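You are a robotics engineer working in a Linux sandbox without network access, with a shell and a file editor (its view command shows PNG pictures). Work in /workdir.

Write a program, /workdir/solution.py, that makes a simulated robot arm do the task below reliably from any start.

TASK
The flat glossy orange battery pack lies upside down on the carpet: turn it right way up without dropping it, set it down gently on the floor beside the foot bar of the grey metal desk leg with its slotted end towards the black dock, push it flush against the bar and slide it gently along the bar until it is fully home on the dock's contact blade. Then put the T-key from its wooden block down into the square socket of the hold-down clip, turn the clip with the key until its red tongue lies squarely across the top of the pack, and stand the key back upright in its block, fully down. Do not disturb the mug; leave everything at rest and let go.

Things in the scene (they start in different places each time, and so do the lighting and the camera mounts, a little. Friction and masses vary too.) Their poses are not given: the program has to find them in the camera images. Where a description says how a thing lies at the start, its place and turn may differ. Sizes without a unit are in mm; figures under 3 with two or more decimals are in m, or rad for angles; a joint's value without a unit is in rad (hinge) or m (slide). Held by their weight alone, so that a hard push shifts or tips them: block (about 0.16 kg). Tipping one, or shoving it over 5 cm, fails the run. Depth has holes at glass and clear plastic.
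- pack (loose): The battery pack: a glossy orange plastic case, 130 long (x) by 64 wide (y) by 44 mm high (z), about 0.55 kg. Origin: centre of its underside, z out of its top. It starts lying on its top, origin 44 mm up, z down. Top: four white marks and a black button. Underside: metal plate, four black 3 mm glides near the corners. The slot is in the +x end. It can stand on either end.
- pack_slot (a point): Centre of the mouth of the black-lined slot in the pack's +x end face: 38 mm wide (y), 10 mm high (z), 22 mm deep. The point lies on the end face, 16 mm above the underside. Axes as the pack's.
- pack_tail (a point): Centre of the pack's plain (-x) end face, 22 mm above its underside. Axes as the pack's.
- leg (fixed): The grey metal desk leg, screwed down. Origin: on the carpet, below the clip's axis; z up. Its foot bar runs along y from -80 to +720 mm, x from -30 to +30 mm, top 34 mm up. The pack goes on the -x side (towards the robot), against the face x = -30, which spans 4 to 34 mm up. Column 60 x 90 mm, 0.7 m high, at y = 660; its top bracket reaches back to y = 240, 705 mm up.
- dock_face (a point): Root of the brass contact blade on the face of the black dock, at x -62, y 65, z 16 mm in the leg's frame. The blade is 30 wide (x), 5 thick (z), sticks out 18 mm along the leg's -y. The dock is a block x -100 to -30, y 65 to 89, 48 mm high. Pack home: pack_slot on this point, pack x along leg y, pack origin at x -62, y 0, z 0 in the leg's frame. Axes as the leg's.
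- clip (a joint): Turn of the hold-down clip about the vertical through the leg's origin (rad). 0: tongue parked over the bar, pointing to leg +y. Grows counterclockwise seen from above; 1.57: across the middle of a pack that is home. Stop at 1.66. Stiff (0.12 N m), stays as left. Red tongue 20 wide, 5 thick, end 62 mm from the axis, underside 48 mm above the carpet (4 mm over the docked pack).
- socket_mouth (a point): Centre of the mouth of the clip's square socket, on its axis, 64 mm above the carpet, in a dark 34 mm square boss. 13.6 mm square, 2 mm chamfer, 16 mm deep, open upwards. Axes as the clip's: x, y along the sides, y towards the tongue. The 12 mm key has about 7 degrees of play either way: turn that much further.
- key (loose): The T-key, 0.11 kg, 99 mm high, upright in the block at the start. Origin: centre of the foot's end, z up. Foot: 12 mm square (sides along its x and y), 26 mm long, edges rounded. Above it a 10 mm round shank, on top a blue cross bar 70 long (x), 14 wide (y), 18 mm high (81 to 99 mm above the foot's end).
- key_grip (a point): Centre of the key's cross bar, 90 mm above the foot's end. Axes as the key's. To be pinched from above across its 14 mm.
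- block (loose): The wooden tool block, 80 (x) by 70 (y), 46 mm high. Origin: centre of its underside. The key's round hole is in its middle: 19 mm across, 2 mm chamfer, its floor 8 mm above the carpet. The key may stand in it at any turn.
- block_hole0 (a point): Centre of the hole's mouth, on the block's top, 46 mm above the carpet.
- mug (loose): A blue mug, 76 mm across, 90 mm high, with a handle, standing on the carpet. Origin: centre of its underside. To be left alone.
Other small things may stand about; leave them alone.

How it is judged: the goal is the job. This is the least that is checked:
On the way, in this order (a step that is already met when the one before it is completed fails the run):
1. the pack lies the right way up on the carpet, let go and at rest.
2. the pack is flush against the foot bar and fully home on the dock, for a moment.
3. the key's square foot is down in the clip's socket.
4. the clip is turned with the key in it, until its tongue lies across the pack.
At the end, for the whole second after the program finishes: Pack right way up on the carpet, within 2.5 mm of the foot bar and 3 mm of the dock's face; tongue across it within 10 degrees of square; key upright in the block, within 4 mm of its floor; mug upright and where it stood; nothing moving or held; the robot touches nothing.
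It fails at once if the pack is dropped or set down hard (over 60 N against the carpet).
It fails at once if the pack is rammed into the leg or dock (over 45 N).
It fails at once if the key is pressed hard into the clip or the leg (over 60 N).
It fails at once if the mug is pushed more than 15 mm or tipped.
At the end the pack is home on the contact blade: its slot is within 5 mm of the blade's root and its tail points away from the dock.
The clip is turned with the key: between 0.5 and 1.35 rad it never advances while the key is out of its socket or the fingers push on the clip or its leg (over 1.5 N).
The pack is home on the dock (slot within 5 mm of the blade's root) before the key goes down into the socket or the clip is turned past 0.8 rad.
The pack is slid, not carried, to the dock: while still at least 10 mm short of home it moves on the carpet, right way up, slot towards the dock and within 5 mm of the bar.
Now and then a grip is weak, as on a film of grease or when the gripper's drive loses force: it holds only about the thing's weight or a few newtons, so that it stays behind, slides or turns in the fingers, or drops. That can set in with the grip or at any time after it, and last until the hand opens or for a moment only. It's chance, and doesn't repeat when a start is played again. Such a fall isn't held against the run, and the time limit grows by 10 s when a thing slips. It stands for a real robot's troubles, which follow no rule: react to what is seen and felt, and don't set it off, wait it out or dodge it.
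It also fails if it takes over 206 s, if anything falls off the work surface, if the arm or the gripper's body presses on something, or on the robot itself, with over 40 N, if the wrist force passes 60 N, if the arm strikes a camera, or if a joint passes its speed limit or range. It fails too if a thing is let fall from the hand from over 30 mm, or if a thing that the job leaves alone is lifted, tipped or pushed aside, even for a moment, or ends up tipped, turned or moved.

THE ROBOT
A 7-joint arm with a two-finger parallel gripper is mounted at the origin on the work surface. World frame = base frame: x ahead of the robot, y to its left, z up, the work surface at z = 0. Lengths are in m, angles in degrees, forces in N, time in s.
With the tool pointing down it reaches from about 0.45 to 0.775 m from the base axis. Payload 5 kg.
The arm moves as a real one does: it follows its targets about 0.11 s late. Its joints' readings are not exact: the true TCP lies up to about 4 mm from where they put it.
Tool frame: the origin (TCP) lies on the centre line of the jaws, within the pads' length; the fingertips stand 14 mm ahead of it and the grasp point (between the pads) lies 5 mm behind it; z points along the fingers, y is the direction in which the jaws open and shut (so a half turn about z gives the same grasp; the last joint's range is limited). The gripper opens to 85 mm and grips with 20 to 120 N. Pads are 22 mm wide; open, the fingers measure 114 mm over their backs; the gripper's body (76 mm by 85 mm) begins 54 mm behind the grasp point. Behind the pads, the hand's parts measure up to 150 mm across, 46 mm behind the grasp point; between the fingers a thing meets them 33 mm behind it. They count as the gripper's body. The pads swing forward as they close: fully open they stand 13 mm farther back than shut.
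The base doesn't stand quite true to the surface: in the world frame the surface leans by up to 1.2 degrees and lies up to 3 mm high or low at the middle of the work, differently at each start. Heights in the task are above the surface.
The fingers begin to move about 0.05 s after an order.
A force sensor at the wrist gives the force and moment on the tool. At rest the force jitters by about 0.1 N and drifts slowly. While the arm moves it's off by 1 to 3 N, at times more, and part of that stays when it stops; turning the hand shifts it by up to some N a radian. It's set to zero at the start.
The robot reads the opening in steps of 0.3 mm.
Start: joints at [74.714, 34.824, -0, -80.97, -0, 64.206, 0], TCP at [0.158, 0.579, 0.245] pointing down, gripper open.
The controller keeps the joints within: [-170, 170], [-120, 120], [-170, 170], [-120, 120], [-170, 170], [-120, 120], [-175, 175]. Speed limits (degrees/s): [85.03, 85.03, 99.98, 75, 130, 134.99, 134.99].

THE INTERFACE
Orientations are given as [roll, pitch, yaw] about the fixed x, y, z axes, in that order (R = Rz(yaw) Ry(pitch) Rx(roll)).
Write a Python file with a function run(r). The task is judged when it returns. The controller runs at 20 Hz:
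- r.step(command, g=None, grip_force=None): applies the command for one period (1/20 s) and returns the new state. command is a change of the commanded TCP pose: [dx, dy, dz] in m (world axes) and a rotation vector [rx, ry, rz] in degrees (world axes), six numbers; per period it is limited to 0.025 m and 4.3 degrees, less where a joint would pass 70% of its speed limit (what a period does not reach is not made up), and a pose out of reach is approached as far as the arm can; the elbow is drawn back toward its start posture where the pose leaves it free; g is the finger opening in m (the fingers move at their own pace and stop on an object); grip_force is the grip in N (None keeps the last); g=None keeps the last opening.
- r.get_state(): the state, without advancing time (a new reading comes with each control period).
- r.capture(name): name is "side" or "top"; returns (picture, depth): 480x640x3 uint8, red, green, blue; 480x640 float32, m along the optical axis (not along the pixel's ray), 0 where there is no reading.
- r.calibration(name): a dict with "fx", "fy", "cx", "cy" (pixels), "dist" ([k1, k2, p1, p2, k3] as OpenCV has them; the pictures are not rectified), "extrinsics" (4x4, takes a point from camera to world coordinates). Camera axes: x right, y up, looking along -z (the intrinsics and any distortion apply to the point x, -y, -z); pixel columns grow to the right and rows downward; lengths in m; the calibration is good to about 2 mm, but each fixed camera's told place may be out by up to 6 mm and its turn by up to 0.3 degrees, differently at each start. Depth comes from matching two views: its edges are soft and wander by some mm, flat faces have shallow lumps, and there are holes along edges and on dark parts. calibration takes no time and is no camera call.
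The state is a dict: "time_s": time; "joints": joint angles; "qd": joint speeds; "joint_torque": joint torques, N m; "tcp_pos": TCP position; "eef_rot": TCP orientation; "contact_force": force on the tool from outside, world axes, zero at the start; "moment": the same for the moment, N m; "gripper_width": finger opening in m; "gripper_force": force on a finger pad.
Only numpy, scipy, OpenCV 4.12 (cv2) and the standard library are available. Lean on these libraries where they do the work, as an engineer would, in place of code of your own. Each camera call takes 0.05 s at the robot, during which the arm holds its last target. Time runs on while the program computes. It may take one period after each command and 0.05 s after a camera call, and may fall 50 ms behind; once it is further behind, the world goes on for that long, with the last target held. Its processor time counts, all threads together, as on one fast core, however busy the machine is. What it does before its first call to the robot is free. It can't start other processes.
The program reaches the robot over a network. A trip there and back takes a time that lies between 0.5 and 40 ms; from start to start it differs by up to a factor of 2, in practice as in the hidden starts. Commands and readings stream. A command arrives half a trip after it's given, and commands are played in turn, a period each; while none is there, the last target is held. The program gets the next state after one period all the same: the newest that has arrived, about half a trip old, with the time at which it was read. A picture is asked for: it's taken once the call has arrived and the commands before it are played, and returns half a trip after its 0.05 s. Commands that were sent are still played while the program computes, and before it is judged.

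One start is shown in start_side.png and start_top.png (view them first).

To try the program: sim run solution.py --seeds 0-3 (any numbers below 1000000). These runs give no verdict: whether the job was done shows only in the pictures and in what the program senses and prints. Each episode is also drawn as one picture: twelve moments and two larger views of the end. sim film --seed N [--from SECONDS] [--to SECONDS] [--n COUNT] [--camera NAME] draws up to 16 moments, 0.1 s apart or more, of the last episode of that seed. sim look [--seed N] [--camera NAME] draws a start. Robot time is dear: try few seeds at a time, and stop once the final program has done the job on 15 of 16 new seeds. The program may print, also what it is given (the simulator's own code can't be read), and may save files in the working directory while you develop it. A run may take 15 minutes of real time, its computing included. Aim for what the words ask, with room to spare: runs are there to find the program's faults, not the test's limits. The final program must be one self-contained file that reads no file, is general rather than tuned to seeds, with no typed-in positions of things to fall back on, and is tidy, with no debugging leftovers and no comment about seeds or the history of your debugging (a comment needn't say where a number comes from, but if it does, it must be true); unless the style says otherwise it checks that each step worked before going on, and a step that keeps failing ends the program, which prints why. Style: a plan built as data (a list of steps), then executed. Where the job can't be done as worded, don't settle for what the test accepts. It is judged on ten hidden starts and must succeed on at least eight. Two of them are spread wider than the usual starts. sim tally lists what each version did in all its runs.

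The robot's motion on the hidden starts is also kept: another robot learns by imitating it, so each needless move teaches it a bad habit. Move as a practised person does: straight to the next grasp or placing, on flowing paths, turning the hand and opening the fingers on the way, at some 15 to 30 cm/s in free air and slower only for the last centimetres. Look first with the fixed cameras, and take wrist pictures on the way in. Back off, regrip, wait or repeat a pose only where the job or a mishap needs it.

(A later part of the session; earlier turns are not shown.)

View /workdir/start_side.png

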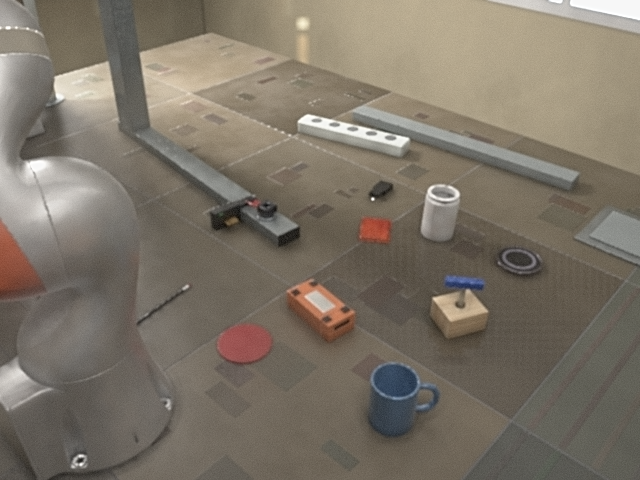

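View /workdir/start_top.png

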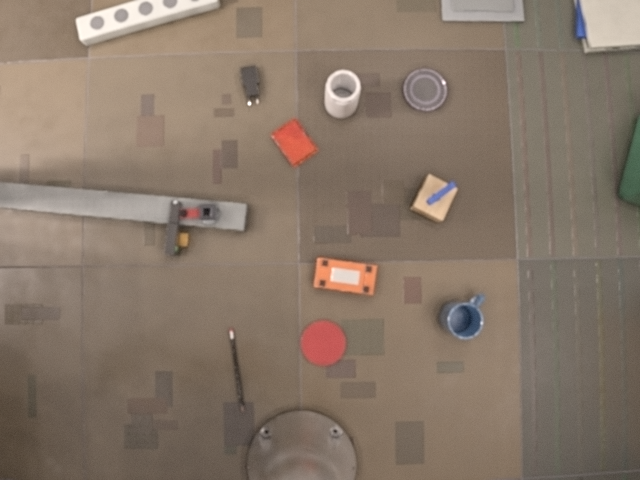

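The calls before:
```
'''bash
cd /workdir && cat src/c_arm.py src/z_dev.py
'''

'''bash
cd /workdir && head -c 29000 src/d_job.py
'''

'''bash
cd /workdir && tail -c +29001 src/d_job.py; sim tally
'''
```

```text

# ---------------------------------------------------------------------------------- the arm

PERIOD, LAG = 0.05, 0.15
LINKS = (0.36, 0.0, 0.42, 0.0, 0.40, 0.0, 0.285)
JOINT_AXES = (UP, Y, UP, -Y, UP, Y, UP)
JOINT_PACE = 0.55 * deg([85, 85, 100, 75, 130, 135, 135])
NEAREST_WRIST = 0.420           # from the shoulder
TURN_PACE = deg(72)
FAST, BRISK, NEAR, FEEL = 0.28, 0.16, 0.06, 0.010       # free air, little room, close up, contact
FORCE_LIMIT = 18

OPEN = 0.085
GRASP_POINT = 0.005             # behind the TCP
FINGERTIP = 0.019               # ahead of the grasp point
SHUT_HALF = (0.011, 0.014)      # half size of the shut fingers, across and along the jaws
SENSOR = 0.165                  # the wrist sensor's distance behind the TCP
HAND_MOMENT = 1.08              # N m, of the hand's own weight when it is held level

Waypoint = namedtuple("Waypoint", "pose speed opening", defaults=(FAST, None))


def jacobian(joints):
    rot, at, axes, origins = np.eye(3), np.zeros(3), [], []
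    for angle, axis, link in zip(joints, JOINT_AXES, LINKS):
        axes.append(rot @ axis)
        origins.append(at)
        rot = rot @ cv2.Rodrigues(axis * angle)[0]
        at = at + link * rot[:, 2]
    return np.vstack([np.cross(axes, at - np.array(origins)).T, np.transpose(axes)])


def hand_pose(grasp_point, pointing, jaws):
    """The TCP pose that has its grasp point there, its fingers and its jaws along those directions."""
    return pose(np.c_[np.cross(jaws, pointing), jaws, pointing], grasp_point + GRASP_POINT * pointing)


def hand_down(grasp_point, yaw):
    return hand_pose(np.asarray(grasp_point), -UP, about(UP, yaw) @ -Y)


def hand_yaw(hand):
    return heading(hand[:3, 1]) + np.pi / 2


def backed(hand, distance):
    return shifted(hand, -distance * hand[:3, 2])


def halfway(a, b):
    return turned(shifted(a, (b[:3, 3] - a[:3, 3]) / 2), rotation_between(a, b), 0.5)


def within_reach(hand):
    """The pose, moved away from the base if the elbow could not bend far enough for it."""
    wrist = backed(hand, LINKS[-1])[:3, 3] - LINKS[0] * UP
    least = np.sqrt(max(NEAREST_WRIST ** 2 - wrist[2] ** 2, 0))
    return shifted(hand, np.r_[wrist[:2], 0] * max(least / np.hypot(*wrist[:2]) - 1, 0))


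def unwinding(start, waypoints):
    """The waypoints, with one added wherever the short way round would pass the last joint's stop."""
    way = []
    for before, waypoint in zip([start] + [w.pose for w in waypoints], waypoints):
        ends = [wrap(hand_yaw(hand) - heading(hand[:3, 3])) for hand in (before, waypoint.pose)]
        if np.ptp(ends) > deg(100):
            middle = halfway(before, waypoint.pose)
            wrong = wrap(heading(middle[:3, 3]) + np.mean(ends) - hand_yaw(middle))
            if abs(wrong) > np.pi / 2:
                way.append(waypoint._replace(pose=turned(middle, UP, wrong)))
        way.append(waypoint)
    return way


class Path:
    """Waypoints joined by straight moves, timed by their speeds, with the corners rounded."""
    BLEND = np.hanning(10)[1:-1] / np.hanning(10).sum()

    def __init__(self, start, waypoints):
        poses = [start] + [w.pose for w in waypoints]
        spans = [max(np.linalg.norm(b[:3, 3] - a[:3, 3]) / w.speed,
                     np.linalg.norm(rotation_between(a, b)) / TURN_PACE, 1e-3)
                 for a, b, w in zip(poses, poses[1:], waypoints)]
        knots = np.r_[0, np.cumsum(spans)] / PERIOD
        margin = len(self.BLEND) - 1
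        ticks = np.clip(np.arange(-margin, np.ceil(knots[-1]) + margin), 0, knots[-1])
        poses = np.array(poses)
        quats = Slerp(knots, Rotation.from_matrix(poses[:, :3, :3]))(ticks).as_quat()
        quats[1:] *= np.cumprod(np.sign((quats[1:] * quats[:-1]).sum(axis=1)))[:, None]
        columns = [np.interp(ticks, knots, c) for c in poses[:, :3, 3].T] + list(quats.T)
        self.samples = np.array([np.convolve(c, self.BLEND, "valid") for c in columns]).T
        self.samples = np.vstack([self.samples, [c[-1] for c in columns]])
        self.end = len(self.samples) - 1
        self.leg_starts = np.r_[0, knots[1:-1] + margin / 2]

    def at(self, tick):
        index = min(int(tick), self.end - 1)
        sample = self.samples[index] + (tick - index) * (self.samples[index + 1] - self.samples[index])
        return within_reach(pose(Rotation.from_quat(sample[3:]).as_matrix(), sample[:3]))


class Arm:
    """The arm in the floor frame. `target` is the commanded pose, `tcp` the measured one."""

    def __init__(self, r, floor):
        self.r, self.floor = r, floor
        self.forces, self.grip = deque(maxlen=3), 0
        self.read(r.get_state())
        self.target = self.tcp

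    def read(self, state):
        rot = Rotation.from_euler("xyz", state["eef_rot"], degrees=True).as_matrix()
        self.tcp = np.linalg.inv(self.floor) @ pose(rot, state["tcp_pos"])
        self.force = state["contact_force"] @ self.floor[:3, :3]
        # The sensor's moment includes that of the hand's own weight.
        own = HAND_MOMENT * np.cross(rot[:, 2], -UP)
        self.moment = (state["moment"] - own) @ self.floor[:3, :3]
        self.joints_ahead = deg(state["joints"] + LAG * np.asarray(state["qd"]))
        self.width, self.squeeze = state["gripper_width"], state["gripper_force"]
        self.forces.append(self.force)

    def recalibrate(self, offset):
        """Takes note that the arm reads `offset` more than the cameras do for the same place."""
        self.floor = self.floor @ pose(at=offset)
        self.tcp, self.target = shifted(self.tcp, -offset), shifted(self.target, -offset)

    def steady_force(self):
        return np.mean(self.forces, axis=0)

    def twist_to(self, target):
        lean = self.floor[:3, :3]
        return np.r_[lean @ (target[:3, 3] - self.target[:3, 3]),
                     lean @ rotation_between(self.target, target)]

    def command(self, target, opening=None, grip=None):
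        """One control period, with a target close to the last one."""
        twist = self.twist_to(target)
        self.target = target
        self.read(self.r.step(np.r_[twist[:3], np.degrees(twist[3:])], opening, grip))

    def hold(self, periods):
        for _ in range(periods):
            self.command(self.target)

    def travel(self, waypoints, watch=None):
        """Follows the waypoints, yielding after each period whether it is on the last leg.

        `watch` is called each period and may name a trouble, which stops the move.
        """
        waypoints = unwinding(self.target, waypoints)
        path, tick = Path(self.target, waypoints), 0.0
        while tick < path.end:
            twist = self.twist_to(path.at(min(tick + 1, path.end)))
            rates = np.linalg.pinv(jacobian(self.joints_ahead), 1e-3) @ twist / PERIOD
            tick = min(tick + 1 / max(1, np.max(np.abs(rates) / JOINT_PACE)), path.end)
            leg = np.searchsorted(path.leg_starts, tick) - 1
            self.command(path.at(tick), waypoints[leg].opening)
            yield leg == len(waypoints) - 1
            if tick > 5 and np.linalg.norm(self.force) > FORCE_LIMIT:
                self.give_way(unit(self.force), 0.0005)
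                raise Mishap("the hand met something on its way")
            trouble = watch and watch()
            if trouble:
                self.give_way(UP, 0.001)
                raise Mishap(trouble)

    def move(self, waypoints, watch=None):
        for _ in self.travel(waypoints, watch):
            pass

    def give_way(self, direction, further):
        """Takes back what the target leads the arm by against `direction`, and a little more."""
        lead = np.clip((self.tcp[:3, 3] - self.target[:3, 3]) @ direction, 0, 0.008)
        self.command(shifted(self.target, (lead + further) * direction))

    def relax(self):
        """Comes to rest, yielding to any large force."""
        for period in range(30):
            excess = np.linalg.norm(self.force) - 10
            if excess < 0 and period > 3:
                break
            self.command(shifted(self.target, np.clip(0.00002 * excess, 0, 0.0003) * unit(self.force)))

    def touch(self, waypoints, push, watch=None):
        """A move whose last leg ends when it meets a resistance of `push`.

        Returns the TCP's pose at that moment, or None if it met nothing.
        """
        along = unit(waypoints[-1].pose[:3, 3] - waypoints[-2].pose[:3, 3])
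        free, feeling = self.steady_force(), 0
        for last_leg in self.travel(waypoints, watch):
            feeling += last_leg
            if feeling and (free - self.force) @ along > push + 2 * (feeling < 5):
                contact = self.tcp
                self.give_way(-along, 0.0003)
                return contact
            if feeling in (0, 5):
                free = self.steady_force()
        return None

    def fingers(self, opening, grip=None):
        """Opens or closes the fingers and waits until they have stopped."""
        widths = []
        while len(widths) < 4 or (abs(widths[-1] - widths[-2]) > 0.0005 and len(widths) < 30):
            self.command(self.target, opening, grip)
            widths.append(self.width)

    def release(self, opening):
        self.fingers(opening)
        self.target = self.tcp      # at rest and unloaded, so this is where the arm was really sent

    def grip_is_weak(self, share=0.85):
        return self.squeeze < share * self.grip

    def grasp(self, width, grip):
        """Closes lightly, as the pads press down when they close, then firms the grip."""
        self.grip = grip
        for _ in range(3):
            self.fingers(0.0, 20)
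            self.target = self.tcp
            if abs(self.width - width) > 0.005:
                raise Mishap(f"the fingers closed to {self.width * 1000:.0f} mm, not {width * 1000:.0f}")
            for share in (0.6, 0.8, 1, 1, 1):
                self.command(shifted(self.target, 0.00015 * UP), grip=max(20, share * grip))
                if share == 1 and not self.grip_is_weak():
                    return
            note('weak squeeze', '%.1f' % self.squeeze)
            self.fingers(min(OPEN, width + 0.012), 20)
        raise Mishap("the fingers' grip stays weak")


import pickle, time as _time
LOG={'steps':[],'notes':[],'snaps':[],'caps':[]}
class Spy:
    def __init__(s,r): s.r=r; s.cum=np.zeros(3); s.t=0
    def step(s,c,g=None,f=None):
        if 'inject' in globals(): g,f=inject(s,g,f)
        st=s.r.step(c,g,f); s.cum=s.cum+np.array(c[:3]); s.t=st['time_s']
        LOG['steps'].append((st,np.array(c),g,s.cum)); return st
    def get_state(s):
        st=s.r.get_state(); LOG.setdefault('s0',st); return st
    def capture(s,n):
        v=s.r.capture(n); LOG['caps'].append((s.t,n,v)); return v
    def calibration(s,n):
        LOG['cal_'+n]=c=s.r.calibration(n); return c
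def note(*a):
    a=[np.round(x*1e3,1) if isinstance(x,(float,np.ndarray)) else x for x in a]
    print('%.2f'%SPY.t,*a); LOG['notes'].append((SPY.t,a))
def snap(job,name):
    LOG['snaps'].append((name,job.arm.tcp,job.pack,job.leg,job.top.frame.copy(),job.side.frame.copy(),job.top.view().picture,job.side.view().picture))
_run=run
def run(r):
    global SPY
    SPY=Spy(r)
    try: _run(SPY)
    finally: pickle.dump(LOG,open('/workdir/data/log_%d.pkl'%int(_time.time()*1000),'wb'))
def trace(name,*a): LOG.setdefault(name,[]).append((SPY.t,)+a)
```

```text

# ---------------------------------------------------------------------------------- what is known

class Job:
    """The arm, the cameras and what is known of the scene."""

    def __init__(self, r):
        self.top, self.side = Camera(r, "top"), Camera(r, "side")
        top, side = self.top.view(), self.side.view()
        self.arm = Arm(r, level_cameras([top, side]))
        self.leg, self.pack = find_leg(top), find_pack(top, side)
        self.clip = find_clip_angle(top, self.leg)
        self.key, self.key_place = find_key(top, self.leg)
        self.reconcile_cameras(side)
        self.stowed_key = None      # the key's pose in its block, once the hand has taken it there
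        self.held = None            # "pack" or "key"
        self.hold = None            # the hand's pose in the frame of what it holds
        self.free_moment = self.free_force = None       # the wrist's readings before a contact
        self.calibrated = False     # whether the arm's offset from the cameras has been measured

    def reconcile_cameras(self, side):
        """Both cameras are a little off. Where they disagree, they meet in between."""
        gaps, weights = [np.zeros(3)], [0.01]
        for shape, tint, thing in ((CASE, ORANGE, self.pack), (CROSS_BAR, BLUE, self.key)):
            seen, share = fit_on_floor(side, shape, tint, thing, (6, 3, 2))
            gaps.append(seen[:3, 3] - thing[:3, 3])
            weights.append(share ** 3)
        gap = np.average(gaps, axis=0, weights=weights)
        self.side.frame = shifted(self.side.frame, -0.6 * gap)
        self.top.frame, self.leg, self.pack, self.key = (
            shifted(frame, 0.4 * gap) for frame in (self.top.frame, self.leg, self.pack, self.key))

    def view_from_above(self):
        """A picture from the top camera, its slight sway taken out by where the foot bar shows."""
        top = self.top.view()
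        leg, share = fit_on_floor(top, BAR_FACE, GREY, self.leg, (3, 2))
        note('sway %.2f' % share, leg[:3, 3] - self.leg[:3, 3])
        if share > 0.4:
            self.top.frame = shifted(self.top.frame, self.leg[:3, 3] - leg[:3, 3])
        return top

    def look(self):
        top, side = self.view_from_above(), self.side.view()
        self.pack = find_pack(top, side)
        self.key, self.key_place = find_key(top, self.leg)
        clip = find_clip_angle(top, self.leg)
        if self.key_place != "socket" or abs(clip - self.clip) > deg(20):       # the key hides some of it
            self.clip = clip
        note('look', self.pack_by_leg()[0], np.round(self.pack[2, :3]).tolist(), self.key_place, self.key[:3, 3], 'clip %.1f' % np.degrees(self.clip))

    def pack_by_leg(self):
        """The pack's centre in the leg's frame, and how far it is turned from pointing at the dock."""
        pack = np.linalg.inv(self.leg) @ self.pack
        return pack[:3, 3], wrap(heading(pack[:3, 0]) - np.pi / 2)

    def pack_is_home(self):
        centre, askew = self.pack_by_leg()
        return (self.pack[2, 2] > 0.9 and abs(askew) < deg(4)
                and np.all((PACK_HOME - centre)[:2] < 0.0035) and np.linalg.norm(PACK_HOME - centre) < 0.01)

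    def clip_is_across(self):
        return abs(self.clip - np.pi / 2) < deg(7)

    def held_pose(self, hand):
        return hand @ np.linalg.inv(self.hold)


def reach_for(job, grasp):
    """Comes down on a grasp from above and ends along the fingers' direction.

    The first time, both cameras look at the hand on its way in, to measure the arm's offset from them.
    """
    arm, upward = job.arm, unit(UP - grasp[:3, 2])
    way = [Waypoint(backed(arm.target, 0.05), BRISK)] if arm.target[2, 3] < 0.15 else []
    way.append(Waypoint(shifted(grasp, 0.10 * upward), FAST, OPEN))
    if not job.calibrated:
        if grasp[2, 2] > -np.cos(deg(20)):
            way.append(Waypoint(shifted(grasp, 0.055 * upward), BRISK))
        else:       # pointing straight down, the hand would be hidden under the wrist
            way[-1] = way[-1]._replace(pose=turned(shifted(grasp, 0.08 * UP), X, deg(-30)))
        arm.move(way)
        arm.hold(1)
        offset, way = find_hand_offset([job.top.view(), job.side.view()], arm.target), []
        job.calibrated = offset is not None
        if job.calibrated:
            arm.recalibrate(offset)
    speed = NEAR if job.calibrated else 0.02
    arm.move(way + [Waypoint(backed(grasp, 0.025 if job.calibrated else 0.04), BRISK), Waypoint(grasp, speed)])


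# ---------------------------------------------------------------------------------- turning the pack

PACK_GRIP = 100
LEANS = deg([35, 25])       # of the hand from the vertical, when it holds the pack low; the first is best
CLEARANCE = 0.020           # under the pack while it is turned
# Places for the pack's centre in the leg's frame. The lane leaves room for a finger beside the bar.
LANE = -0.087
STANDING_SPOT, OPEN_SPOT, BESIDE_BAR = (LANE, -0.175, 0), (-0.060, -0.200, 0), (LANE, -0.050, 0)


def is_standing(pack):
    return abs(pack[2, 0]) > 0.5


def rising_side(pack):
    """The direction that the next quarter turn brings up: the tail first, and then the top."""
    return pack[:3, 2] if is_standing(pack) else -pack[:3, 0]


def edge_grasp(pack, lean):
    """Pinches the upper edge on the rising side, with the hand leaning over it."""
    outward = rising_side(pack)
    inset, depth = (0.015, 0.024) if is_standing(pack) else (0.024, 0.017)
    point = (pack[:3, 3] + outward * (half_size(pack, outward) - inset)
             + UP * (half_size(pack, UP) - depth))
    return hand_pose(point, -outward * np.sin(lean) - UP * np.cos(lean), np.cross(outward, UP))


def swing(start, goal, clearance):
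    """Poses that take the pack from start to goal, at an even gap above the carpet."""
    shift, turn = goal[:3, 3] - start[:3, 3], rotation_between(start, goal)
    return [resting(turned(shifted(start, share * shift), turn, share), clearance)
            for share in np.linspace(0, 1, 13)]


def take_pack(job, grasp):
    arm = job.arm
    job.free_moment, job.free_force = arm.moment, arm.steady_force()
    arm.grasp(2 * half_size(job.pack, grasp[:3, 1]), PACK_GRIP)
    job.held, job.hold = "pack", np.linalg.inv(job.pack) @ grasp


def take_by_edge(job, lean):
    arm, grasp = job.arm, edge_grasp(job.pack, lean)
    if np.linalg.norm(arm.target[:3, 3] - grasp[:3, 3]) < 0.07 and arm.target[:3, 1] @ grasp[:3, 1] > 0.9:
        # The open fingers are still round the pack: they only swing over its top.
        arm.move([Waypoint(shifted(halfway(arm.target, grasp), 0.018 * UP), BRISK, OPEN),
                  Waypoint(grasp, BRISK)])
    else:
        reach_for(job, grasp)
    take_pack(job, grasp)


def take_from_above(job, goal):
    """Pinches the pack across its middle, with room in the wrist for the turn to `goal`."""
    pack = job.pack
    across = pack[:3, 1] if abs(pack[2, 1]) < 0.5 else pack[:3, 2]
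    point = pack[:3, 3] + UP * (half_size(pack, UP) - 0.014)
    centre = job.pack_by_leg()[0]
    if centre[0] > LANE + 0.005 and not is_standing(pack):
        # No room for a finger beside the bar: take it by the part that is past the bar's end.
        lengthwise = pack[:3, 0] * np.sign(pack[:3, 0] @ job.leg[:3, 1])
        point -= lengthwise * np.clip(centre[1] - BAR_END + 0.022, 0, 0.05)
    turn = rotation_between(pack, goal)[2]
    best_yaw = heading(point) + np.clip(np.pi / 2 - abs(turn), 0, deg(60))      # halfway through the turn
    yaw = best_yaw + wrap(heading(across) + np.pi / 2 + turn / 2 - best_yaw, np.pi) - turn / 2
    grasp = hand_down(point, yaw)
    reach_for(job, grasp)
    take_pack(job, grasp)


def slip_watch(job):
    """Watches the grip, and the wrist for the pack's weight hanging where it should."""
    arm, doubts = job.arm, deque([False] * 3, maxlen=3)
    start, width = arm.tcp, arm.width

    def trouble():
        pack = job.held_pose(arm.tcp)
        aloft = pack[2, 3] > half_size(pack, UP) + 0.005
        if abs(arm.width - width) > 0.005:
            return "the pack slipped out of the fingers"
        if arm.grip_is_weak(0.75):
            return "the grip on the pack gave way"
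        if aloft and arm.force[2] - job.free_force[2] > 4:
            return "the pack touched down too soon"
        expected = np.cross(pack[:3, 3] - backed(arm.tcp, SENSOR)[:3, 3], -PACK_WEIGHT * UP)
        # The pack's mass varies, and the sensor's zero shifts as the hand turns.
        allowed = 0.15 + 0.35 * np.linalg.norm(expected) + 0.2 * np.linalg.norm(rotation_between(start, arm.tcp))
        doubts.append(aloft and np.linalg.norm(arm.moment - job.free_moment - expected) > allowed)
        trace('slip', arm.moment - job.free_moment, expected, allowed, pack[2, 3] - half_size(pack, UP))
        return all(doubts) and "the pack slips in the fingers"
    return trouble


def set_down(job, goal, clearance=CLEARANCE):
    """Swings the held pack over to `goal`, lowers it until it is felt to rest, and lets go."""
    arm, margin = job.arm, 0.011 if job.calibrated else 0.018
    way = [Waypoint(pack @ job.hold, BRISK) for pack in swing(job.pack, goal, clearance)]
    way += [Waypoint(resting(goal, CLEARANCE) @ job.hold, BRISK)] * (clearance > CLEARANCE)
    way += [Waypoint(resting(goal, margin) @ job.hold, 0.04), Waypoint(resting(goal, -margin) @ job.hold, FEEL)]
    contact = arm.touch(way, 3.0, slip_watch(job))
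    if contact is None:
        raise Mishap("the pack did not come down on the carpet")
    note('down', job.held_pose(contact)[2, 3] - goal[2, 3])
    job.pack, job.held = resting(job.held_pose(contact)), None
    arm.release(min(OPEN, arm.width + 0.014))


def see_held_pack(job):
    """The held pack's pose as the cameras see it, or None. It may have pivoted in the fingers."""
    hand, top, side = job.arm.target, job.top.view(), job.side.view()
    jaws = hand[:3, 1]
    starts = [job.held_pose(turned(hand, jaws, pivot)) for pivot in deg(np.arange(-72, 73, 12))]
    starts = [resting(pack) if pack[2, 3] < half_size(pack, UP) else pack
              for pack in starts if pack[2, 3] > half_size(pack, UP) - 0.035]
    pack = max((fit_in_hand(side, CASE, ORANGE, start, jaws) for start in starts), key=lambda fit: fit[1])[0]
    # The top camera shows where the jaws really are, which the side camera would take for a slip.
    from_above, share = fit_on_floor(top, CASE, ORANGE, pack)
    aside = jaws * np.clip((from_above[:3, 3] - pack[:3, 3]) @ jaws, -0.004, 0.004) * (share > 0.5)
    pack, share = fit_in_hand(side, CASE, ORANGE, shifted(pack, aside), jaws)
    note('held %.1f %.2f' % (np.degrees(rotation_between(job.held_pose(hand), pack) @ hand[:3, 1]), share), pack[:3, 3] - job.held_pose(hand)[:3, 3], 'gap', pack[2, 3] - half_size(pack, UP))
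    return shifted(pack, -aside) if share > 0.4 else None


def put_down_slipped_pack(job):
    """Finds how the pack now sits in the fingers, and sets it on the nearest face that it can."""
    arm = job.arm
    seen = see_held_pack(job)
    if seen is not None:
        job.hold = np.linalg.inv(seen) @ arm.target
    pack, jaws = job.held_pose(arm.target), arm.target[:3, 1]
    if pack[2, 3] < half_size(pack, UP) + 0.004 and np.abs(pack[2, :3]).max() > np.cos(deg(4)):
        return      # it has stayed behind on the carpet
    goals = [resting(pose(aligning(face, UP) @ pack[:3, :3], pack[:3, 3]))
             for face in np.vstack([pack[:3, :3].T, -pack[:3, :3].T]) if abs(face @ jaws) < 0.5 and face[2] > -0.5]
    goal = min(goals, key=lambda g: np.linalg.norm(rotation_between(pack, g))
               + np.pi * ((g @ job.hold)[2, 2] > -np.cos(deg(68))))
    # It stays close to the carpet, in case the grip gives way again.
    way = [Waypoint(p @ job.hold, NEAR) for p in swing(pack, goal, 0.008)[1:]]
    arm.touch(way + [Waypoint(resting(goal, -0.012) @ job.hold, FEEL)], 3.0)


# ---------------------------------------------------------------------------------- docking the pack

PUSH_HEIGHT = 0.014         # of the fingertips
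FLUSH_X = PACK_HOME[0] - PACK_HALF[1] - SHUT_HALF[1]        # the shut fingers against the docked pack
HOME_Y = PACK_HOME[1] - PACK_HALF[0] - SHUT_HALF[0]


def pusher(job, x, y, height=PUSH_HEIGHT):
    """The hand pointing down at a place in the leg's frame."""
    return hand_down(place(job.leg, (x, y, height + FINGERTIP)), heading(job.leg[:3, 1]))


def push_flush(job):
    """Pushes the pack's side until it meets the bar, which also shows just where the bar is."""
    arm = job.arm
    (x, y, _), askew = job.pack_by_leg()
    margin = 0.007 if job.calibrated else 0.014
    start = min(x - PACK_HALF[1] - SHUT_HALF[1] - 0.011 - 0.02 * abs(askew), FLUSH_X - margin - 0.002)
    way = [Waypoint(backed(arm.target, 0.05), BRISK)] if arm.target[2, 3] < 0.06 else []
    way += [Waypoint(pusher(job, start, y, 0.068), FAST, 0.0),
            Waypoint(pusher(job, start, y), BRISK),
            Waypoint(pusher(job, FLUSH_X - margin, y), 0.04),
            Waypoint(pusher(job, FLUSH_X + margin + 0.002, y), FEEL)]
    contact = arm.touch(way, 6.0)
    if contact is None:
        raise Mishap("the pack did not meet the bar")
    note('flush', local(job.leg, contact[:3, 3])[0] - FLUSH_X)
    arm.recalibrate((local(job.leg, contact[:3, 3])[0] - FLUSH_X) * job.leg[:3, 0])
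    job.pack = job.leg @ pose(about(UP, np.pi / 2), PACK_HOME + y * Y)


def slide_home(job):
    """Goes round to the pack's tail and pushes it until it meets the dock's face."""
    arm = job.arm
    y = job.pack_by_leg()[0][1]
    tail, line = HOME_Y + y, PACK_HOME[0] - 0.004
    # The push slants a little towards the bar, which keeps the pack against it.
    way = [Waypoint(pusher(job, FLUSH_X - 0.012, y - 0.010), BRISK),
           Waypoint(pusher(job, FLUSH_X - 0.012, tail - 0.016), BRISK),
           Waypoint(pusher(job, line, tail - 0.014), BRISK),
           Waypoint(pusher(job, line + 0.0005, max(tail - 0.008, HOME_Y - 0.024)), 0.04),
           Waypoint(pusher(job, line + 0.0015, HOME_Y + 0.010), 0.012)]
    contact = arm.touch(way, 8.0)
    offset = np.inf if contact is None else local(job.leg, contact[:3, 3])[1] - HOME_Y
    note('home', offset)
    if abs(offset) > (0.008 if job.calibrated else 0.013):
        raise Mishap("the pack did not stop at the dock's face")
    arm.recalibrate(offset * job.leg[:3, 1])
    job.pack = job.leg @ pose(about(UP, np.pi / 2), PACK_HOME)


# ---------------------------------------------------------------------------------- the key

KEY_OPENING, KEY_GRIP = 0.045, 30
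CARRY_HEIGHT = 0.100        # of the key's foot
FLOOR_LEAN = deg(25)        # of the hand, when it picks the key up from the carpet
YIELD = 0.00007             # how far the hand gives way in a period, per N of side force
MOST_PLAY = deg(34)         # of the foot in the socket, from one flank to the other
# Places to try, along and across the cross bar, when the foot lands beside an opening.
SEARCH = 0.004 * np.array([(0, 0), (1, 0), (-1, 0), (0, 1), (0, -1), (1, 1), (-1, 1), (-1, -1), (1, -1),
                           (2, 0), (-2, 0)])


def key_foot(job, hand):
    return place(job.held_pose(hand), -KEY_LENGTH * UP)


def key_at(job, foot, yaw):
    """The hand's pose that has the held key upright with its foot there."""
    return pose(about(UP, yaw), foot + KEY_LENGTH * UP) @ job.hold


def opening_under(job):
    """The opening that the held key's foot is down in, as (name, where the key stands in it), or None."""
    foot = key_foot(job, job.arm.tcp)
    for name, frame, mouth, floor in (("socket", job.leg, SOCKET_MOUTH, SOCKET_FLOOR),
                                      ("block", job.stowed_key, BLOCK_TOP, HOLE_FLOOR)):
        if np.linalg.norm(foot[:2] - frame[:2, 3]) < 0.015 and foot[2] < mouth - 0.008:
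            return name, np.r_[frame[:2, 3], floor + KEY_LENGTH]
    return None


def take_key(job):
    """Pinches the standing key's cross bar. From over the block, the docked pack is in view."""
    arm = job.arm
    best_yaw = 0.0 if job.key_place == "block" else deg(-45)
    yaw = best_yaw + wrap(heading(job.key[:3, 0]) - best_yaw, np.pi)
    grasp, way = hand_down(job.key[:3, 3], yaw), []
    if arm.target[2, 3] < 0.06:     # still behind the pack
        away = -job.leg[:3, 1]
        way = [Waypoint(shifted(arm.target, 0.010 * away + 0.006 * UP), BRISK),
               Waypoint(shifted(arm.target, 0.040 * away + 0.090 * UP))]
    if np.linalg.norm(arm.target[:3, 3] - grasp[:3, 3]) > 0.03 or abs(wrap(hand_yaw(arm.target) - yaw)) > 0.1:
        way += [Waypoint(backed(grasp, 0.055), FAST, KEY_OPENING), Waypoint(backed(grasp, 0.015), BRISK)]
    arm.move(way + [Waypoint(grasp, NEAR)])
    if job.key_place == "block":
        job.pack, share = fit_on_floor(job.view_from_above(), CASE, ORANGE, job.pack, (8, 4, 2))
        note('packhome %.2f' % share, local(job.leg, job.pack[:3, 3]) - PACK_HOME)
        if share < 0.4 or not job.pack_is_home():
            raise Mishap("the pack is not seen to be home")
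    job.free_moment, job.free_force = arm.moment, arm.steady_force()
    arm.grasp(0.014, KEY_GRIP)
    job.key = pose(about(UP, yaw), job.key[:3, 3])
    job.held, job.hold = "key", np.linalg.inv(job.key) @ grasp
    if job.stowed_key is None:
        job.stowed_key = job.key


def take_fallen_key(job):
    """Pinches the lying key's cross bar by its ends, with the hand leaning away from the shank."""
    arm, key = job.arm, job.key
    pointing = -key[:3, 2] * np.sin(FLOOR_LEAN) - UP * np.cos(FLOOR_LEAN)
    bearing = heading(key[:3, 3])
    yaw = bearing + wrap(heading(key[:3, 0]) + np.pi / 2 - bearing, np.pi)
    grasp = hand_pose(key[:3, 3] - 0.011 * pointing, pointing, about(UP, yaw) @ -Y)
    reach_for(job, grasp)
    arm.grasp(0.070, 50)
    job.held, job.hold = "key", np.linalg.inv(key) @ grasp


def check_key_in_hand(job, thoroughly):
    """Looks whether the key has slid in the fingers and allows for it. Says whether it was seen."""
    hand = job.arm.target
    expected = job.held_pose(hand)
    pitches = deg([0, -15, 15] if thoroughly else [0])
    seen = find_held_key(job.side.view(), expected, hand[:3, 1], pitches)
    note('inhand', *([None] if seen is None else [local(expected, seen[:3, 3]), '%.1f' % np.degrees(rotation_between(expected, seen) @ hand[:3, 1])]))
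    if seen is None:
        return False
    rise = seen[2, 3] - expected[2, 3]
    if thoroughly:
        job.hold = np.linalg.inv(seen) @ hand
    elif abs(rise) > 0.006:
        job.hold = np.linalg.inv(shifted(expected, rise * UP)) @ hand
    return True


def carry_key(job, mouth, yaw, thoroughly=False):
    """Draws the key straight up and carries it over, until its foot hangs just above `mouth`."""
    arm, width = job.arm, job.arm.width
    if job.key_place == "socket" and arm.grip_is_weak():
        note('regrip')
        arm.release(KEY_OPENING / 2)
        arm.grasp(0.014, KEY_GRIP)
    start, over = arm.target, key_at(job, np.r_[mouth[:2], CARRY_HEIGHT], yaw)
    rise = max(CARRY_HEIGHT + KEY_LENGTH - job.held_pose(start)[2, 3], 0.002)
    by_its_ends = width > 0.04
    way = [Waypoint(shifted(start, 0.5 * rise * UP), 0.10), Waypoint(shifted(start, rise * UP), BRISK)]
    if job.key_place == "floor":
        way.append(Waypoint(hand_down(halfway(way[-1].pose, over)[:3, 3], hand_yaw(over))))
    way += [Waypoint(over), Waypoint(key_at(job, mouth + 0.024 * UP, yaw), BRISK)]

    def trouble():
        if abs(arm.width - width) > 0.004:
            return "the key slipped out of the fingers"
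        return arm.grip_is_weak(0.6) and opening_under(job) and "the grip on the key gave way"

    job.key_place = "hand"
    arm.move(way, trouble)
    snap(job, 'hover')
    seen = by_its_ends or check_key_in_hand(job, thoroughly)
    arm.move([Waypoint(key_at(job, mouth + (0.006 if seen else 0.024) * UP, yaw), NEAR)])


def side_force(job, dead_band):
    """The level force on the key's foot, less a dead band. The wrist's moment shows it best."""
    arm = job.arm
    lever = key_foot(job, arm.tcp) - backed(arm.tcp, SENSOR)[:3, 3]
    load = (arm.force[2] - job.free_force[2]) * UP
    force = np.cross(arm.moment - job.free_moment - np.cross(lever, load), UP) / lever[2]
    return force * max(0.0, 1 - dead_band / max(np.linalg.norm(force), 1e-6))


def ease_key_down(job, mouth, floor):
    """Lowers the key, yielding to the chamfer's side force. Says whether it reached the floor."""
    arm = job.arm
    touched, heights = np.inf, deque(maxlen=14)
    for _ in range(240):
        height, load = key_foot(job, arm.tcp)[2], arm.force[2] - job.free_force[2]
        heights.append(height)
        if height < floor + 0.008 and load > 2.4 and np.linalg.norm(side_force(job, 0)) < 0.4 * load:
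            arm.give_way(UP, 0.0003)
            return True
        if height < floor - 0.008:
            raise Mishap("the key found nothing to stand on")
        if len(heights) == heights.maxlen and heights[0] - height < 0.0004:
            break
        step = np.clip(YIELD * side_force(job, 0.4), -0.0003, 0.0003)
        trace('ease', height, load, side_force(job, 0), arm.tcp[:3, 3])
        in_contact = abs(touched - height) < 0.001
        if load > 3 and not in_contact:
            touched, step[2] = height, height - key_foot(job, arm.target)[2]
        elif load > 3:
            step[2] = np.clip(0.00001 * (load - 7), -0.0001, 0.0003)
        elif floor + 0.010 < height < mouth - 0.006:
            step[2] = -0.0018
        else:
            step[2] = -0.0002 if in_contact else -0.0006
        arm.command(shifted(arm.target, step))
    return False


def seat_key(job, mouth, floor):
    """Puts the foot down into the opening below it, feeling round for it if need be."""
    arm, start = job.arm, job.arm.target
    axes = job.held_pose(start)[:3, :2]
    job.free_moment, job.free_force = arm.moment, arm.steady_force()
    for number, offset in enumerate(SEARCH):
        if number == 1:     # the search begins on the side that the foot is pushed to
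            axes = axes * np.copysign(1, side_force(job, 0) @ axes)
            note('hint', side_force(job, 0) @ job.held_pose(start)[:3, :2])
        if number:
            lift = max(0.002, mouth[2] + 0.001 - key_foot(job, arm.target)[2])
            raised = shifted(arm.target, lift * UP)
            beside = shifted(start, axes @ offset + (raised[2, 3] - start[2, 3]) * UP)
            arm.move([Waypoint(raised, 0.03), Waypoint(beside, 0.03)])
        if ease_key_down(job, mouth[2], floor):
            note('seated', number, 'along/across', (arm.tcp[:3, 3] - start[:3, 3]) @ axes, 'leg', (arm.tcp[:3, 3] - start[:3, 3]) @ job.leg[:3, :2], 'z', key_foot(job, arm.tcp)[2] - floor)
            return
    raise Mishap("the key does not go down")


def insert_key(job):
    """Of the four turns at which the foot fits, takes the one that leaves the wrist least to do."""
    yaw = np.clip(heading(job.key[:3, 0]), deg(-30), deg(45)) - np.pi / 4
    yaw += wrap(heading(job.leg[:3, 0]) + job.clip - yaw, np.pi / 2)
    mouth = place(job.leg, SOCKET_MOUTH * UP)
    carry_key(job, mouth, yaw)
    seat_key(job, mouth, SOCKET_FLOOR)
    job.key_place = "socket"


def turn_clip(job):
    """Turns the key until its play is felt to be taken up, and from there by what the clip lacks."""
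    arm, width, parked = job.arm, job.arm.width, job.clip
    yaw = hand_yaw(arm.target)
    angle, rate, felt, taken_up = 0.0, 0.0, 0.0, None

    def turn_by(step, dead_band):
        aside = np.clip(YIELD * side_force(job, dead_band), -0.0004, 0.0004)
        arm.command(turned(shifted(arm.target, aside), UP, step))
        trace('turn', job.free_moment[2] - arm.moment[2], arm.target[:3, 3], arm.width, side_force(job, 0))
        if abs(arm.width - width) > 0.003:
            raise Mishap("the key turned in the fingers")
        return job.free_moment[2] - arm.moment[2]

    origin = arm.target[:3, 3]
    while taken_up is None or job.clip < np.pi / 2 - deg(1):
        left = np.pi if taken_up is None else taken_up + np.pi / 2 - parked - angle
        rate = np.clip(min(rate + deg(0.7), 0.35 * left + deg(0.2), left), 0, 0.85 * TURN_PACE * PERIOD)
        angle += rate
        torque = turn_by(rate, 1.2)
        before, felt = felt, wrap(hand_yaw(arm.tcp) - yaw)
        if taken_up is None and torque > 0.07:
            taken_up = (before + felt) / 2
        if taken_up is not None:
            job.clip = parked + felt - taken_up
        elif felt > MOST_PLAY + deg(5):
            raise Mishap("the clip did not resist the key")
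        if torque > 0.3 and felt > taken_up + deg(5):       # the clip's stop
            break
        if left <= 0 and abs(felt - before) < deg(0.1):
            break
    note('turned play %.1f' % np.degrees(taken_up), 'tq %.2f' % torque, arm.target[:3, 3] - origin)
    for step in deg([-1, -2, -2, -1.5, -1]):        # back to where the foot is loose
        turn_by(step, 0.5)


def stow_key(job, after_slip=False):
    """Stands the key in its block, turned as it stood, so that its offset in the fingers cancels."""
    arm = job.arm
    mouth, yaw = np.r_[job.stowed_key[:2, 3], BLOCK_TOP], heading(job.stowed_key[:3, 0])
    if arm.width > 0.04:
        # Held by its ends, the key is upright when the hand leans; it is to lean towards the leg.
        yaw = heading(job.leg[:3, 3] - mouth) - heading(-job.hold[:3, 2])
    elif after_slip:
        # Broadside to the camera, both ends of the cross bar show how the key sits.
        yaw = wrap(heading(mouth - job.side.frame[:3, 3]) + np.pi / 2, np.pi)
    carry_key(job, mouth, yaw, after_slip)
    seat_key(job, mouth, HOLE_FLOOR)
    job.key = pose(about(UP, yaw), job.stowed_key[:3, 3])
    job.held, job.key_place = None, "block"
    arm.release(min(OPEN, arm.width + 0.025))
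    clear = backed(arm.target, 0.03)
    arm.move([Waypoint(clear, BRISK), Waypoint(shifted(clear, 0.04 * UP), BRISK)])


def put_down_slipped_key(job):
    """Lowers the key where it is if its foot is down in an opening, else stands it in its block."""
    arm = job.arm
    if arm.width < 0.04:
        check_key_in_hand(job, False)
    opening = opening_under(job)
    if opening is None:
        stow_key(job, after_slip=True)
        return
    job.key_place, standing = opening
    drop = job.held_pose(arm.target)[2, 3] - standing[2]
    if drop > 0.004:
        arm.touch([Waypoint(arm.target), Waypoint(shifted(arm.target, -drop * UP), 0.015)], 3.0)
    job.key, job.held = pose(about(UP, heading(job.held_pose(arm.target)[:3, 0])), standing), None
    arm.release(KEY_OPENING if arm.width < 0.04 else OPEN)


def check_result(job):
    """From over the block, the top camera sees the dock, and the side camera the key."""
    top, side = job.view_from_above(), job.side.view()
    job.clip = find_clip_angle(top, job.leg)
    job.pack = fit_on_floor(top, CASE, ORANGE, job.pack)[0]
    key, share = fit_on_floor(side, CROSS_BAR, BLUE, job.key)
    note('clip %.1f' % np.degrees(job.clip), local(job.leg, job.pack[:3, 3]) - PACK_HOME, 'key %.2f' % share, key[:3, 3] - job.key[:3, 3])
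    snap(job, 'end')
    if not job.pack_is_home():
        raise Mishap("the pack is not home")
    if not job.clip_is_across():
        raise Mishap(f"the tongue lies at {np.degrees(job.clip):.0f} degrees")
    if share < 0.25 or np.linalg.norm(key[:3, 3] - job.key[:3, 3]) > 0.012:
        raise Mishap("the key is not seen standing in its block")


# ---------------------------------------------------------------------------------- the plan

Step = namedtuple("Step", "name action arguments", defaults=((),))
ATTEMPTS = 3


def moving_steps(goal, clearance):
    return [Step("take the pack from above", take_from_above, (goal,)),
            Step("move the pack", set_down, (goal, clearance))]


def quarter_turn_steps(name, leg, pack, spot):
    """Steps that bring the pack's rising side up and end at `spot`, and the pack's pose after them.

    If the leaning hand cannot do it from where the pack is, the pack is first moved.
    """
    askew = wrap(heading(rising_side(pack)) - heading(leg[:3, 1]))
    lined_up = about(UP, -askew) @ pack[:3, :3]
    goal = resting(pose(aligning(leg[:3, 1], UP) @ lined_up, place(leg, spot)))
    leans = [np.pi / 2 - LEANS[0]] if is_standing(pack) else LEANS

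    def feasible(lean):
        grasp = edge_grasp(pack, lean)
        hands = [p @ np.linalg.inv(pack) @ grasp for p in swing(pack, goal, CLEARANCE)[:5]]
        hands.append(backed(grasp, 0.025))
        return abs(askew) < deg(55) and all(np.allclose(within_reach(hand), hand, atol=0.002) for hand in hands)

    steps, lean = [], next(filter(feasible, leans), None)
    if lean is None:
        steps, lean = moving_steps(resting(pose(lined_up, place(leg, OPEN_SPOT))), clearance_for(leg, pack)), leans[0]
    return steps + [Step(f"take the pack to {name}", take_by_edge, (lean,)),
                    Step(name, set_down, (goal,))], goal


def clearance_for(leg, pack):
    """A pack that is moved from beyond the foot bar is
```

```text
 lifted over it."""
    x, y, _ = local(leg, pack[:3, 3])
    return BAR_TOP + 0.02 if x > LANE + 0.02 and y > BAR_END - 0.085 else CLEARANCE


def pack_steps(job):
    leg, pack, steps = job.leg, job.pack, []
    if pack[2, 2] < 0.5 and not is_standing(pack):
        steps, pack = quarter_turn_steps("stand it on end", leg, pack, STANDING_SPOT)
    if is_standing(pack):
        more, pack = quarter_turn_steps("lay it down", leg, pack, BESIDE_BAR if pack[2, 0] < 0 else OPEN_SPOT)
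        steps += more
    x, y, _ = local(leg, pack[:3, 3])
    if not (pack[:3, 0] @ leg[:3, 1] > np.cos(deg(10)) and LANE - 0.025 < x < 0 and -0.068 < y < 0.01):
        beside_bar = resting(leg @ pose(about(UP, np.pi / 2), BESIDE_BAR))
        steps += moving_steps(beside_bar, clearance_for(leg, pack))
    return steps + [Step("push the pack flush", push_flush), Step("slide the pack home", slide_home)]


def build_plan(job):
    """The steps that are left, given how things lie."""
    plan = [] if job.pack_is_home() else pack_steps(job)
    take, stow = Step("take the key", take_key), Step("stand the key in its block", stow_key)
    if job.key_place == "floor":
        plan += [Step("pick the key up", take_fallen_key), stow]
    if not job.clip_is_across():
        plan += [take] if job.key_place == "socket" else [take, Step("insert the key", insert_key)]
        plan += [Step("turn the clip", turn_clip), stow]
    elif job.key_place == "socket":
        plan += [take, stow]
    return plan


def recover(job):
    """Puts down what the hand still holds, takes the arm out of the cameras' way and looks again."""
    arm = job.arm
    arm.relax()
    if job.held == "pack" and arm.width > 0.035:
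        put_down_slipped_pack(job)
    elif job.held == "key" and arm.width > 0.008:
        put_down_slipped_key(job)
        if job.clip < deg(20):
            return      # the key stands where the hand has just put it, and nothing else has changed
    if job.held and arm.width > 0.008:
        arm.release(min(OPEN, arm.width + 0.016))
    job.held = None
    clear = backed(arm.target, 0.04)
    bearing = heading(job.leg[:3, 3]) + deg(36)
    aside = hand_down(about(UP, bearing) @ (0.54, 0, 0.24), bearing + deg(20))
    arm.move([Waypoint(clear, BRISK), Waypoint(shifted(clear, max(0.0, 0.19 - clear[2, 3]) * UP)),
              Waypoint(aside, FAST, OPEN)])
    arm.hold(2)
    arm.target = arm.tcp
    job.look()


def run(r):
    try:
        job = Job(r)
    except Mishap as mishap:
        print(f"Stopped before moving: {mishap}.")
        return
    note('start', job.leg[:3, 3], job.pack[:3, 3], 'yaw %.0f clip %.1f' % (np.degrees(heading(job.pack[:3, 0])), np.degrees(job.clip)))
    plan = deque(build_plan(job) + [Step("check the result", check_result)])
    failures = Counter()
    while plan:
        step = plan.popleft()
        try:
            step.action(job, *step.arguments)
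        except Mishap as mishap:
            failures[step.name] += 1
            print(f"'{step.name}' failed: {mishap}.")
            note('mishap')
            if failures[step.name] > ATTEMPTS:
                print(f"Stopped: '{step.name}' keeps failing.")
                return
            plan = deque([Step("recover", recover)])
            continue
        if step.action is recover:
            plan = deque(build_plan(job))
            if plan:
                plan.append(Step("check the result", check_result))
    print("Done: the pack is docked and clipped, and the key is back in its block.")
version 1, grab.py: 8 runs, on seeds 0-7; peak wrist force 0 N, highest fall 0 mm, largest shift of a thing to be left alone 0 mm
version 2, dev.py: 1 runs, on seeds 0; peak wrist force 16 N, highest fall 0 mm, largest shift of a thing to be left alone 0 mm
version 3, dev.py: 1 runs, on seeds 0; peak wrist force 27 N, highest fall 0 mm, largest shift of a thing to be left alone 0 mm
version 4, dev.py: 1 runs, on seeds 0; peak wrist force 21 N, highest fall 0 mm, largest shift of a thing to be left alone 0 mm
version 5, dev.py: 1 runs, on seeds 0; peak wrist force 30 N, highest fall 0 mm, largest shift of a thing to be left alone 0 mm
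version 6, dev.py: 2 runs, on seeds 1-2; peak wrist force 64 N, highest fall 0 mm, largest shift of a thing to be left alone 0 mm
version 7, dev.py: 6 runs, on seeds 1-3,5-7; peak wrist force 2 N, highest fall 0 mm, largest shift of a thing to be left alone 0 mm
version 8, dev.py: 2 runs, on seeds 2-3; peak wrist force 30 N, highest fall 1 mm, largest shift of a thing to be left alone 0 mm
version 9, dev.py: 3 runs, on seeds 4-5,144; peak wrist force 23 N, highest fall 1 mm, largest shift of a thing to be left alone 0 mm
The program as it stands hasn't run.
```

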